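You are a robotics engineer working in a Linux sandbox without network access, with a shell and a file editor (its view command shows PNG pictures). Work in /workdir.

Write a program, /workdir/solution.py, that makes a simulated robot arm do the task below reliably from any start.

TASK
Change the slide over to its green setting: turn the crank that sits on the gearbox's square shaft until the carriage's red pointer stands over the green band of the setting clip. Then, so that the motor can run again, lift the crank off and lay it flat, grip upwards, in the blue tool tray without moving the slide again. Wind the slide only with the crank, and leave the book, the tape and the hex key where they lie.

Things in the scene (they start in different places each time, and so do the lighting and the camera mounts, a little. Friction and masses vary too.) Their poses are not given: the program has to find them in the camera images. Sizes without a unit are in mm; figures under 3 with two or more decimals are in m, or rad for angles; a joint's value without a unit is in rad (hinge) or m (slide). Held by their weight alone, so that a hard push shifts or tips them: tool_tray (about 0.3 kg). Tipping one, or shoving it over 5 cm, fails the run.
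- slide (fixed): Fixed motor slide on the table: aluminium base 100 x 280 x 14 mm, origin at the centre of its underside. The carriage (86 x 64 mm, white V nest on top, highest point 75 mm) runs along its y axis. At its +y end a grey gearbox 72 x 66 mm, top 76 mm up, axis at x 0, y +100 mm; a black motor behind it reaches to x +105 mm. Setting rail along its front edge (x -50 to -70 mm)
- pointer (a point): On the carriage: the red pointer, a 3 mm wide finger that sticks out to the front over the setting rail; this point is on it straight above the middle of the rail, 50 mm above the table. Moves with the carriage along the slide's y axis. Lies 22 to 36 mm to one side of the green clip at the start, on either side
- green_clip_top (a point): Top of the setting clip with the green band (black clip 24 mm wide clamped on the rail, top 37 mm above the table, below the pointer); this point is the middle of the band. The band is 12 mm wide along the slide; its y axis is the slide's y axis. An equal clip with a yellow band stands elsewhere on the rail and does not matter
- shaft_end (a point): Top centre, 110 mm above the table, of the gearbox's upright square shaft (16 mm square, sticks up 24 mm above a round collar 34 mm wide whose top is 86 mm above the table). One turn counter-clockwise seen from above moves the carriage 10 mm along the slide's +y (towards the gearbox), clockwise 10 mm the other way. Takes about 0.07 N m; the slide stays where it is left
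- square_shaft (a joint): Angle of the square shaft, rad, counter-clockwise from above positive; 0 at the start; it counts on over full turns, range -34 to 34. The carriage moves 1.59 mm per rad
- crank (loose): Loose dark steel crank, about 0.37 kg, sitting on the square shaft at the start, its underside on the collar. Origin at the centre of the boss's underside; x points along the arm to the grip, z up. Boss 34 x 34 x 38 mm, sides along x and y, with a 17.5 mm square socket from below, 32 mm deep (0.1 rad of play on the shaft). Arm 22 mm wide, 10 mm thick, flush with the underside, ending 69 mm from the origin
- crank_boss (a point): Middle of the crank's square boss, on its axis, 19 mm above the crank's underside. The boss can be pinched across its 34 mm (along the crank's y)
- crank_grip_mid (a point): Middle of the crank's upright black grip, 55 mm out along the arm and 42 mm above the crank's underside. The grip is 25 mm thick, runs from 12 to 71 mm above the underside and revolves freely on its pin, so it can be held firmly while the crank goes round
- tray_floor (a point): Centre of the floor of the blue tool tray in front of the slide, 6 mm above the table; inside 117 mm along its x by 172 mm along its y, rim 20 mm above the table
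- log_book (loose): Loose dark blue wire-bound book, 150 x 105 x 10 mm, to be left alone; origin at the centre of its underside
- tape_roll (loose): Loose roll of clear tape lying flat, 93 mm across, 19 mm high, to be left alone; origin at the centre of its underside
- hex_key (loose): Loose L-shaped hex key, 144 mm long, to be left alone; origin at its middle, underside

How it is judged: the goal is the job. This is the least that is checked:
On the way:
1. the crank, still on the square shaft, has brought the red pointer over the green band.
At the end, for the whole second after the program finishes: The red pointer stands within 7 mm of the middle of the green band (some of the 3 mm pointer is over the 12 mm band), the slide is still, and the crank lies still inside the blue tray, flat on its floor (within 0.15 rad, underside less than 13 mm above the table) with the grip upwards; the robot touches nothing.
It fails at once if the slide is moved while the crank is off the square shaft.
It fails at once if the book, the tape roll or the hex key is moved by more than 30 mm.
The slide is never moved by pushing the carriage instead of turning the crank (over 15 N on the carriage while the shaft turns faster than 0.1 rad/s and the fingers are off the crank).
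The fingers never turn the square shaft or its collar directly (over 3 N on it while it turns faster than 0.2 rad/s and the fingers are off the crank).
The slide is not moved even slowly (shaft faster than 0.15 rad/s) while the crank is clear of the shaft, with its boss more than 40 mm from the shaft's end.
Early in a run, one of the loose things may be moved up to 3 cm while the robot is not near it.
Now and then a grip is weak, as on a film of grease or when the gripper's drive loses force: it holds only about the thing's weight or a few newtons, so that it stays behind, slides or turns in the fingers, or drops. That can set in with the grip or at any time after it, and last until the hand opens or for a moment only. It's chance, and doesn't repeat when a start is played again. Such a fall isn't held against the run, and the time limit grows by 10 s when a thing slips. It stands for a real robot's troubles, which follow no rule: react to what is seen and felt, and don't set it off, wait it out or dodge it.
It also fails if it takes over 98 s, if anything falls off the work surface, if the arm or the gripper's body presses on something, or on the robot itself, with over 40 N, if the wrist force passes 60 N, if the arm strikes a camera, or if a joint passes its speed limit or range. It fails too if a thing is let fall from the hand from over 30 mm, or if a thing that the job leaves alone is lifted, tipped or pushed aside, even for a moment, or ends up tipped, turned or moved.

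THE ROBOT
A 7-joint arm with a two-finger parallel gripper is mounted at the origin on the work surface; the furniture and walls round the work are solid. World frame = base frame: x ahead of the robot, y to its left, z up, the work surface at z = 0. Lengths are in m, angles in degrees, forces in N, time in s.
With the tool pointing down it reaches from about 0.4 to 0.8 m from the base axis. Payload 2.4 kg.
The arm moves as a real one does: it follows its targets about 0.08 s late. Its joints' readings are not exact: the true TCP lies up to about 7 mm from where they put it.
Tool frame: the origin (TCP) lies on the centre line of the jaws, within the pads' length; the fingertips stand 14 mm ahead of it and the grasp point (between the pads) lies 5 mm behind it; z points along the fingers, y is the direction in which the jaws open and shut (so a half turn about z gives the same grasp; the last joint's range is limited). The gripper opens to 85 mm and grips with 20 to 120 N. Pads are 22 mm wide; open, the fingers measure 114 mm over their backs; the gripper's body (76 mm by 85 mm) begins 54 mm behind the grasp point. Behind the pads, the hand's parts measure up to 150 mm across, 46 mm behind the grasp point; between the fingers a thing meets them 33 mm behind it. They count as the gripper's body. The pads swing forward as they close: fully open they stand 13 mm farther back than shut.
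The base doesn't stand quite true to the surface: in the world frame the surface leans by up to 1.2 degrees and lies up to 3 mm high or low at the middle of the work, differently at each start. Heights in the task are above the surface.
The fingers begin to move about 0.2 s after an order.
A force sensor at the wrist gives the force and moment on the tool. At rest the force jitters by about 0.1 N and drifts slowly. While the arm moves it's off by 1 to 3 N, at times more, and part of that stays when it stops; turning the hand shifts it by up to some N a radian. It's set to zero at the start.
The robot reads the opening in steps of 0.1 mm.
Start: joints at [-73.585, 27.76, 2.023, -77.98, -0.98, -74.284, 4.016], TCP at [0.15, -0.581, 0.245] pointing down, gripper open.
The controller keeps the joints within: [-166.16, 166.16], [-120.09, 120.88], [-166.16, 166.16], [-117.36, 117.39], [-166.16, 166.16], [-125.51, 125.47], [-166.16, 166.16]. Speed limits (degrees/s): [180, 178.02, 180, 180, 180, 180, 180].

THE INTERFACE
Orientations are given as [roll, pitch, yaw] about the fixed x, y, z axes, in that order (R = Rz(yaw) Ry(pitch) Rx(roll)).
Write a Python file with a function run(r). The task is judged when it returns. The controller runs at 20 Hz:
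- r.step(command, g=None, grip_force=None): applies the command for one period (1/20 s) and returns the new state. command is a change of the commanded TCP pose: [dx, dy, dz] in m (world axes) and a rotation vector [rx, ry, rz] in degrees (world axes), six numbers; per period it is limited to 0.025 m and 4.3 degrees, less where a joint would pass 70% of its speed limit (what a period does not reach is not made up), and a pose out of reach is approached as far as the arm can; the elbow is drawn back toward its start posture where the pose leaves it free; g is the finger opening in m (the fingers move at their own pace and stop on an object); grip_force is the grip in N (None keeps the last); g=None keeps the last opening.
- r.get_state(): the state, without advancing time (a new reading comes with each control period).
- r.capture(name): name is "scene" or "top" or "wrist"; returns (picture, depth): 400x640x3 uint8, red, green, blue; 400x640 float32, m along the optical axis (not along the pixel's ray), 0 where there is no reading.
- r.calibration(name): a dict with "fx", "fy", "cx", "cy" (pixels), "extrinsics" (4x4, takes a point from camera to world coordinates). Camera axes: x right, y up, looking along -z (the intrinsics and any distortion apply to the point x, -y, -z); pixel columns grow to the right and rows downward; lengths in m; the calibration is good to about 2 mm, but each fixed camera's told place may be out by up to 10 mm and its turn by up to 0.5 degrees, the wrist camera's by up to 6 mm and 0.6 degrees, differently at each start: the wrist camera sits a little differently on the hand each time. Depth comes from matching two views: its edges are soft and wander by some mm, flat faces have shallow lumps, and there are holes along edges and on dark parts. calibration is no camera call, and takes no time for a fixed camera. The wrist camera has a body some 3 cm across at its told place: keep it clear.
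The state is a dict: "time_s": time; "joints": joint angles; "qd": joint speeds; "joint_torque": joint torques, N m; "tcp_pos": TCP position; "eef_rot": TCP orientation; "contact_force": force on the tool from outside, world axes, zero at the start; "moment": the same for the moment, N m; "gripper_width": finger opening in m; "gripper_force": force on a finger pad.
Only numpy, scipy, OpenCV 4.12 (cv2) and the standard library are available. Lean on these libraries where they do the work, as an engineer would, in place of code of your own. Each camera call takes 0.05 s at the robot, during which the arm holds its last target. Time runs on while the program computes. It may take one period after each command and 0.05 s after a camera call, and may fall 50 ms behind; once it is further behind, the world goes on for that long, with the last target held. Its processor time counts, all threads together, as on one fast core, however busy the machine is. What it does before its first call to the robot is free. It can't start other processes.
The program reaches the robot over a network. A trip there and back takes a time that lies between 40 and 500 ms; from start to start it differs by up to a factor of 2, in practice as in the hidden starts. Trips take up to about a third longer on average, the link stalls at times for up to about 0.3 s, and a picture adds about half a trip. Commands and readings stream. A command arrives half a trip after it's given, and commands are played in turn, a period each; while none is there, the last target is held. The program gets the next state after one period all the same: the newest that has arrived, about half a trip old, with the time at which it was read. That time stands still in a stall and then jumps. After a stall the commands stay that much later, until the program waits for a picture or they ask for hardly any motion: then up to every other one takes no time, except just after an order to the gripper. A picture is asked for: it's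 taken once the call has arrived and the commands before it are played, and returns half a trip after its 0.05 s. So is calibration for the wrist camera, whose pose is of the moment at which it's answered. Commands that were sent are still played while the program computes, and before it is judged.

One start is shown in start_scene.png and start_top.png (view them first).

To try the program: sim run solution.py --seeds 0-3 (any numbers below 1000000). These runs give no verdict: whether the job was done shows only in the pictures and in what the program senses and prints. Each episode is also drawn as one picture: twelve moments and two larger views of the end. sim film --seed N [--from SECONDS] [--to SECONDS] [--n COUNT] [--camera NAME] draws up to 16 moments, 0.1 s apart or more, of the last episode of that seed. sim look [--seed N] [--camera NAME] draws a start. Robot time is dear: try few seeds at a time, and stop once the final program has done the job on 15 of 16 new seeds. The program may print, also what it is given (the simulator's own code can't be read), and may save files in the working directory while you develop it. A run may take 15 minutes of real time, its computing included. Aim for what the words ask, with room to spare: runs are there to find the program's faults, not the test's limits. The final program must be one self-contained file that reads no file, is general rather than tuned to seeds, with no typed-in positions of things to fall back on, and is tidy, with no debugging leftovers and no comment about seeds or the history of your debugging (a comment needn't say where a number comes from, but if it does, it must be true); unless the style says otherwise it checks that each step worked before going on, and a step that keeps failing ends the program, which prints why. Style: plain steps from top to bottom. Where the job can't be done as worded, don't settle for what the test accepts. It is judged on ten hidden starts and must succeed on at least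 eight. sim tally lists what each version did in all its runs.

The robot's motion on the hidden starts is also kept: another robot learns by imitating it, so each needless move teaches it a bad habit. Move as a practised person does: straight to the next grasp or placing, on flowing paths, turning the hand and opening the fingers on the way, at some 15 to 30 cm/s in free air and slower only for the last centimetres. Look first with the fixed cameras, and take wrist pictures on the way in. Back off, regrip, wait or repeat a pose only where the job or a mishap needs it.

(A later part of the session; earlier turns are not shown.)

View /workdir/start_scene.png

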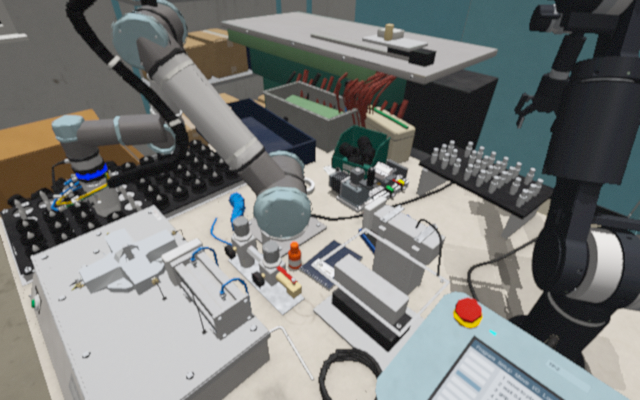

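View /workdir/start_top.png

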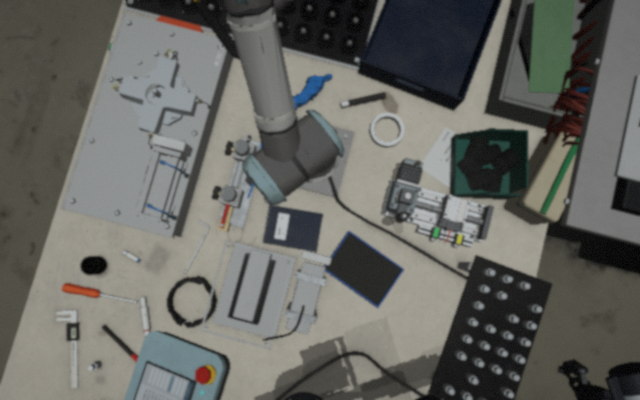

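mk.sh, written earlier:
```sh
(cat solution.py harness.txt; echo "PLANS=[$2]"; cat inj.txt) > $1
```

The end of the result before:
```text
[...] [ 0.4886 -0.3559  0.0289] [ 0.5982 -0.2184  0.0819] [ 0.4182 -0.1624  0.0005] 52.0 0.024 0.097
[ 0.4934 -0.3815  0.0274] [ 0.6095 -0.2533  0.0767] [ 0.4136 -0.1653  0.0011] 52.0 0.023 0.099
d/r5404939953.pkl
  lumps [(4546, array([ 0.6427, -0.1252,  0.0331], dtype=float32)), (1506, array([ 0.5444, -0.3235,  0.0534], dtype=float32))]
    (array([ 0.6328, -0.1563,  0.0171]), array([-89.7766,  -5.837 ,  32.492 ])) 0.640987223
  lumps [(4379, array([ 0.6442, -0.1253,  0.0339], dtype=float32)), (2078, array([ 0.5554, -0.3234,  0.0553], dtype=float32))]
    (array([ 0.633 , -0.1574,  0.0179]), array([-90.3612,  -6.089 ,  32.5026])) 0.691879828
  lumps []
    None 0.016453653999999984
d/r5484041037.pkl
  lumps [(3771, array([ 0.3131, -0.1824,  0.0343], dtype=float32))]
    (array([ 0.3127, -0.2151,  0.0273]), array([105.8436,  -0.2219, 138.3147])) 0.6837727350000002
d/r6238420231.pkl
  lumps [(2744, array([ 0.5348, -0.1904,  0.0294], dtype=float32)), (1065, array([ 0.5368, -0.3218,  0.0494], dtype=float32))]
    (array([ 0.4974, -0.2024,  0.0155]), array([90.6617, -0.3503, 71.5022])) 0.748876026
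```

```bash
cd /workdir; sim run solution.py --seeds 100-103; sim run solution.py --seeds 104-107
cat > mont.py <<'E'
import sys,glob,cv2,numpy as np,os
o=[]
for s in sys.argv[1:]:
    f=max(glob.glob('pics/film_*_%s.png'%s),key=os.path.getmtime);a=cv2.imread(f)
    w=cv2.resize(a[675:,:600],(400,305),interpolation=cv2.INTER_AREA);t=cv2.resize(a[880:980,950:1080],(400,305),interpolation=cv2.INTER_CUBIC)
    cv2.putText(t,s,(5,295),0,1,(255,0,255),2);o.append(np.hstack([w,t]))
cv2.imwrite('z.png',np.vstack([np.hstack(o[i:i+2]) for i in range(0,len(o),2)]))
E
python3 mont.py 100 101 102 103 104 105 106 107
```

View /workdir/z.png

```text
seed 100: ran (21.65 s, 0.16 s of it while the program computed)
  peaks (forces smoothed over 0.04 s; joint_speed as a share of its limit): {'wrist_N': 8.62, 'joint_speed': 0.38}
  printed:
    The pointer has 30.6 mm to go
    The pointer has 7.7 mm to go (7.9 mm by the count of turns)
    Done: the slide is at its green setting and the crank lies in the tray
seed 101: ran (27.01 s, 0.15 s of it while the program computed)
  peaks (forces smoothed over 0.04 s; joint_speed as a share of its limit): {'wrist_N': 9.22, 'joint_speed': 0.44}
  printed:
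    The pointer has -32.4 mm to go
    The pointer has -4.2 mm to go (-4.1 mm by the count of turns)
    The crank is not seen flat in the tray: looking for it
    Done: the slide is at its green setting and the crank lies in the tray
seed 102: ran (21.07 s, 0.17 s of it while the program computed)
  peaks (forces smoothed over 0.04 s; joint_speed as a share of its limit): {'wrist_N': 9.75, 'joint_speed': 0.26}
  printed:
    The pointer has -32.0 mm to go
    The pointer has -3.8 mm to go (-3.6 mm by the count of turns)
    Done: the slide is at its green setting and the crank lies in the tray
seed 103: ran (20.02 s, 0.12 s of it while the program computed)
  peaks (forces smoothed over 0.04 s; joint_speed as a share of its limit): {'wrist_N': 7.74, 'joint_speed': 0.39}
  printed:
    The pointer has 23.9 mm to go
    The pointer has 0.6 mm to go (0.7 mm by the count of turns)
    Done: the slide is at its green setting and the crank lies in the tray
seed 100 drawn, picture: /workdir/pics/film_49_100.png
seed 101 drawn, picture: /workdir/pics/film_49_101.png
seed 102 drawn, picture: /workdir/pics/film_49_102.png
seed 103 drawn, picture: /workdir/pics/film_49_103.png
4 run
seed 104: ran (20.77 s, 0.15 s of it while the program computed)
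  peaks (forces smoothed over 0.04 s; joint_speed as a share of its limit): {'wrist_N': 7.36, 'joint_speed': 0.28}
  printed:
    The pointer has 32.9 mm to go
    The pointer has -0.2 mm to go (0.0 mm by the count of turns)
    Done: the slide is at its green setting and the crank lies in the tray
seed 105: ran (21.24 s, 0.17 s of it while the program computed)
  peaks (forces smoothed over 0.04 s; joint_speed as a share of its limit): {'wrist_N': 8.77, 'joint_speed': 0.36}
  printed:
    The pointer has -31.4 mm to go
    The pointer has -3.2 mm to go (-3.1 mm by the count of turns)
    Done: the slide is at its green setting and the crank lies in the tray
seed 106: ran (20.17 s, 0.17 s of it while the program computed)
  peaks (forces smoothed over 0.04 s; joint_speed as a share of its limit): {'wrist_N': 6.4, 'joint_speed': 0.39}
  printed:
    The pointer has 24.6 mm to go
    The pointer has 1.9 mm to go (2.1 mm by the count of turns)
    Done: the slide is at its green setting and the crank lies in the tray
seed 107: ran (19.4 s, 0.16 s of it while the program computed)
  peaks (forces smoothed over 0.04 s; joint_speed as a share of its limit): {'wrist_N': 8.34, 'joint_speed': 0.41}
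  printed:
    The pointer has -24.1 mm to go
    The pointer has -6.5 mm to go (-6.2 mm by the count of turns)
    Done: the slide is at its green setting and the crank lies in the tray
seed 104 drawn, picture: /workdir/pics/film_53_104.png
seed 105 drawn, picture: /workdir/pics/film_53_105.png
seed 106 drawn, picture: /workdir/pics/film_53_106.png
seed 107 drawn, picture: /workdir/pics/film_53_107.png
4 run
```

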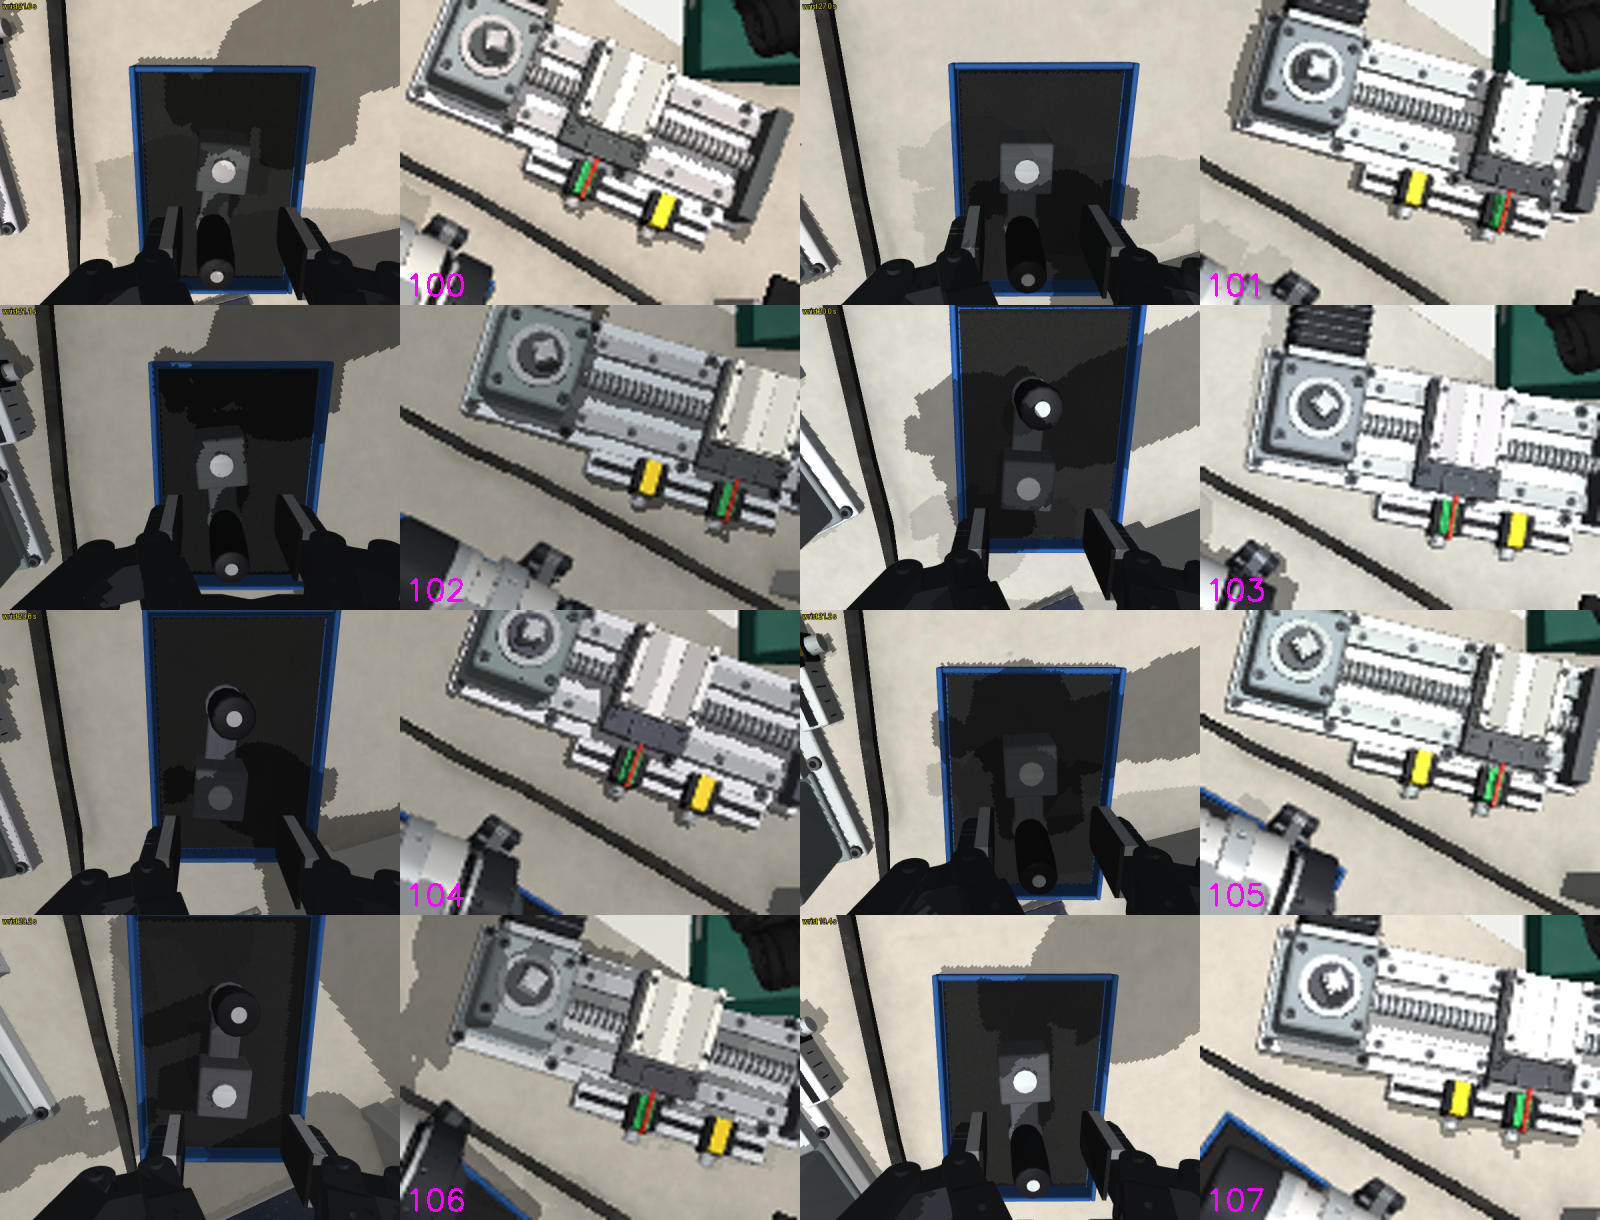

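```bash
cd /workdir; sim film --seed 101 --from 14 --to 17.8 --n 16 --camera wrist; sim run solution.py --seeds 108-111; sim run solution.py --seeds 112-115; python3 mont.py 108 109 110 111 112 113 114 115; ls -t pics/part*101*
```

View /workdir/z.png

```text
picture: /workdir/pics/part_3_101.png
seed 108: ran (19.91 s, 0.17 s of it while the program computed)
  peaks (forces smoothed over 0.04 s; joint_speed as a share of its limit): {'wrist_N': 10.45, 'joint_speed': 0.38}
  printed:
    The pointer has -26.6 mm to go
    The pointer has -8.1 mm to go (-8.1 mm by the count of turns)
    Done: the slide is at its green setting and the crank lies in the tray
seed 109: ran (20.33 s, 0.18 s of it while the program computed)
  peaks (forces smoothed over 0.04 s; joint_speed as a share of its limit): {'wrist_N': 8.18, 'joint_speed': 0.37}
  printed:
    The pointer has 24.8 mm to go
    The pointer has 2.3 mm to go (2.4 mm by the count of turns)
    Done: the slide is at its green setting and the crank lies in the tray
seed 110: ran (21.9 s, 0.17 s of it while the program computed)
  peaks (forces smoothed over 0.04 s; joint_speed as a share of its limit): {'wrist_N': 7.28, 'joint_speed': 0.38}
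  printed:
    The pointer has 34.6 mm to go
    The pointer has 2.4 mm to go (2.4 mm by the count of turns)
    Done: the slide is at its green setting and the crank lies in the tray
seed 111: ran (19.02 s, 0.31 s of it while the program computed)
  peaks (forces smoothed over 0.04 s; joint_speed as a share of its limit): {'wrist_N': 7.45, 'joint_speed': 0.39}
  printed:
    The pointer has 23.8 mm to go
    The pointer has 0.3 mm to go (0.5 mm by the count of turns)
    Done: the slide is at its green setting and the crank lies in the tray
seed 108 drawn, picture: /workdir/pics/film_57_108.png
seed 109 drawn, picture: /workdir/pics/film_57_109.png
seed 110 drawn, picture: /workdir/pics/film_57_110.png
seed 111 drawn, picture: /workdir/pics/film_57_111.png
4 run
seed 112: ran (20.36 s, 0.18 s of it while the program computed)
  peaks (forces smoothed over 0.04 s; joint_speed as a share of its limit): {'wrist_N': 9.23, 'joint_speed': 0.38}
  printed:
    The pointer has 29.2 mm to go
    The pointer has 6.3 mm to go (6.0 mm by the count of turns)
    Done: the slide is at its green setting and the crank lies in the tray
seed 113: ran (19.96 s, 0.23 s of it while the program computed)
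  peaks (forces smoothed over 0.04 s; joint_speed as a share of its limit): {'wrist_N': 9.65, 'joint_speed': 0.39}
  printed:
    The pointer has -25.8 mm to go
    The pointer has -7.4 mm to go (-7.4 mm by the count of turns)
    Done: the slide is at its green setting and the crank lies in the tray
seed 114: ran (20.55 s, 0.21 s of it while the program computed)
  peaks (forces smoothed over 0.04 s; joint_speed as a share of its limit): {'wrist_N': 9.68, 'joint_speed': 0.28}
  printed:
    The pointer has 31.2 mm to go
    The pointer has -0.2 mm to go (0.0 mm by the count of turns)
    Done: the slide is at its green setting and the crank lies in the tray
seed 115: ran (21.86 s, 0.15 s of it while the program computed)
  peaks (forces smoothed over 0.04 s; joint_speed as a share of its limit): {'wrist_N': 7.95, 'joint_speed': 0.38}
  printed:
    The pointer has -29.6 mm to go
    The pointer has -12.2 mm to go (-11.2 mm by the count of turns)
    Done: the slide is at its green setting and the crank lies in the tray
seed 112 drawn, picture: /workdir/pics/film_61_112.png
seed 113 drawn, picture: /workdir/pics/film_61_113.png
seed 114 drawn, picture: /workdir/pics/film_61_114.png
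seed 115 drawn, picture: /workdir/pics/film_61_115.png
4 run
pics/part_3_101.png
```

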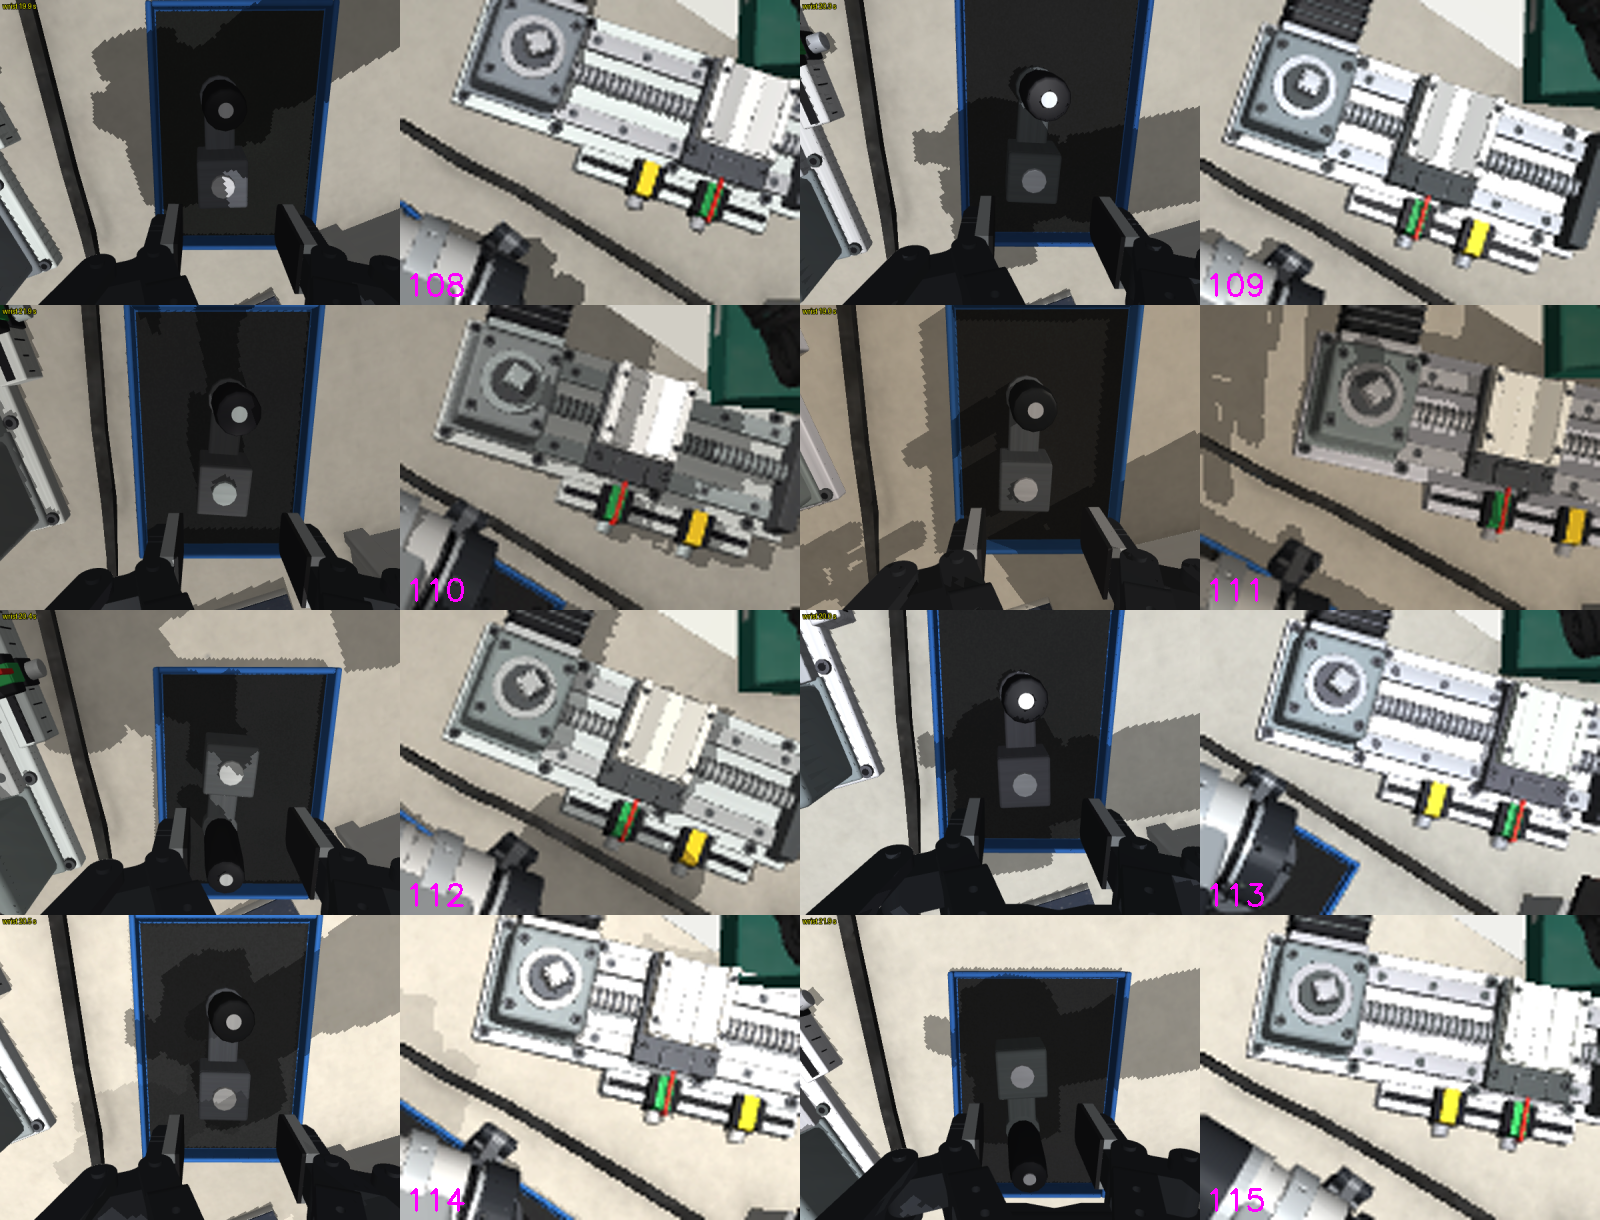

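View /workdir/pics/part_3_101.png

View /workdir/pics/film_49_101.png

```bash
cd /workdir; sim tally solution.py; grep -n -i "seed\|debug\|pickle\|open(" solution.py; wc -l solution.py; awk 'length>120' solution.py; mkdir -p dev; mv bak.py cap*.py dev.py ed*.py gs.py i?.py *.txt lg.py mk.sh mont.py off.py pv.py t*.py v*.py z*.png d dev/; ls
```

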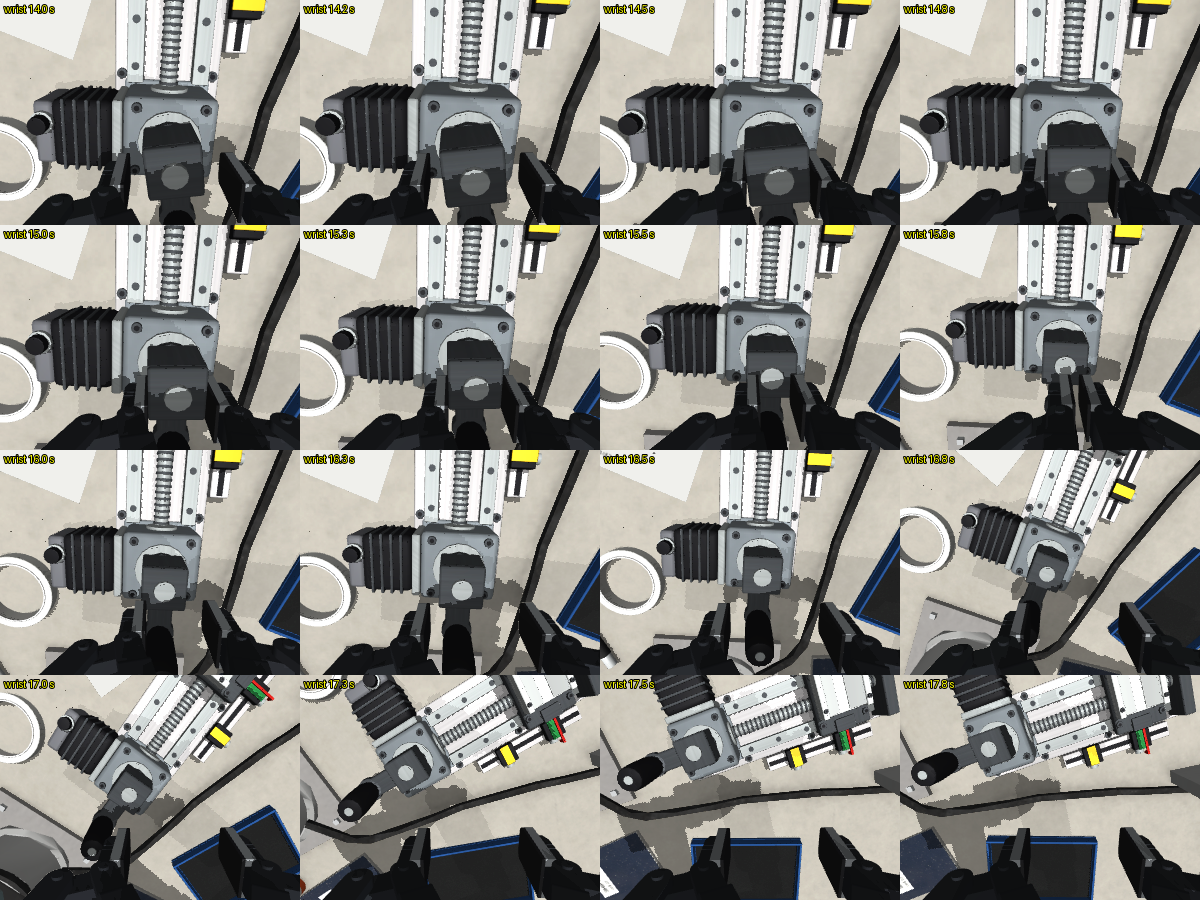

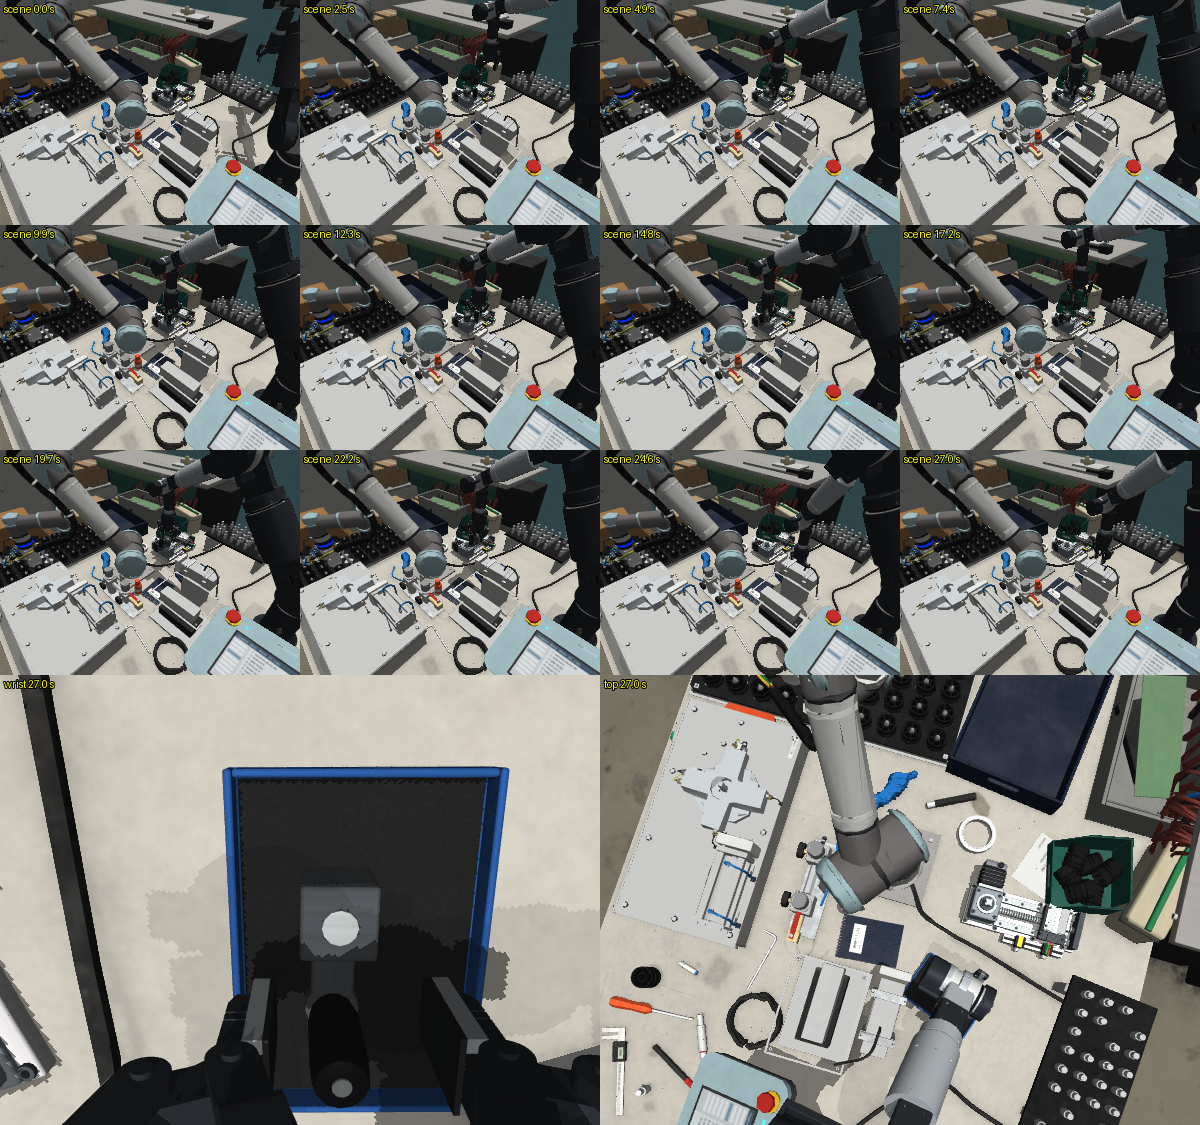

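```text
versions 1-7: 28 runs
version 8, i3.py: 1 runs, on seeds 23; peak wrist force 10 N, highest fall 85 mm, largest shift of a thing to be left alone 0 mm
version 9, i4.py: 1 runs, on seeds 24; peak wrist force 8 N, highest fall 74 mm, largest shift of a thing to be left alone 0 mm
version 10, i2.py: 1 runs, on seeds 22; peak wrist force 9 N, highest fall 0 mm, largest shift of a thing to be left alone 0 mm
version 11, i3.py: 2 runs, on seeds 23,25; peak wrist force 10 N, highest fall 0 mm, largest shift of a thing to be left alone 0 mm
version 12, i4.py: 2 runs, on seeds 24,26; peak wrist force 9 N, highest fall 0 mm, largest shift of a thing to be left alone 0 mm
version 13, i1.py: 1 runs, on seeds 27; peak wrist force 59 N, highest fall 0 mm, largest shift of a thing to be left alone 0 mm
version 14, i2.py: 1 runs, on seeds 22; peak wrist force 7 N, highest fall 2 mm, largest shift of a thing to be left alone 0 mm
version 15, i3.py: 2 runs, on seeds 23,25; peak wrist force 60 N, highest fall 98 mm, largest shift of a thing to be left alone 0 mm
version 16, i4.py: 2 runs, on seeds 24,26; peak wrist force 9 N, highest fall 104 mm, largest shift of a thing to be left alone 0 mm
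version 17, i3.py: 2 runs, on seeds 23,25; peak wrist force 21 N, highest fall 100 mm, largest shift of a thing to be left alone 0 mm
version 18, i4.py: 2 runs, on seeds 26,28; peak wrist force 9 N, highest fall 110 mm, largest shift of a thing to be left alone 0 mm
version 19, solution.py as it stands: 16 runs, on seeds 100-115; peak wrist force 10 N, highest fall 0 mm, largest shift of a thing to be left alone 0 mm
985 solution.py
dev
pics
solution.py
start_scene.png
start_top.png
```

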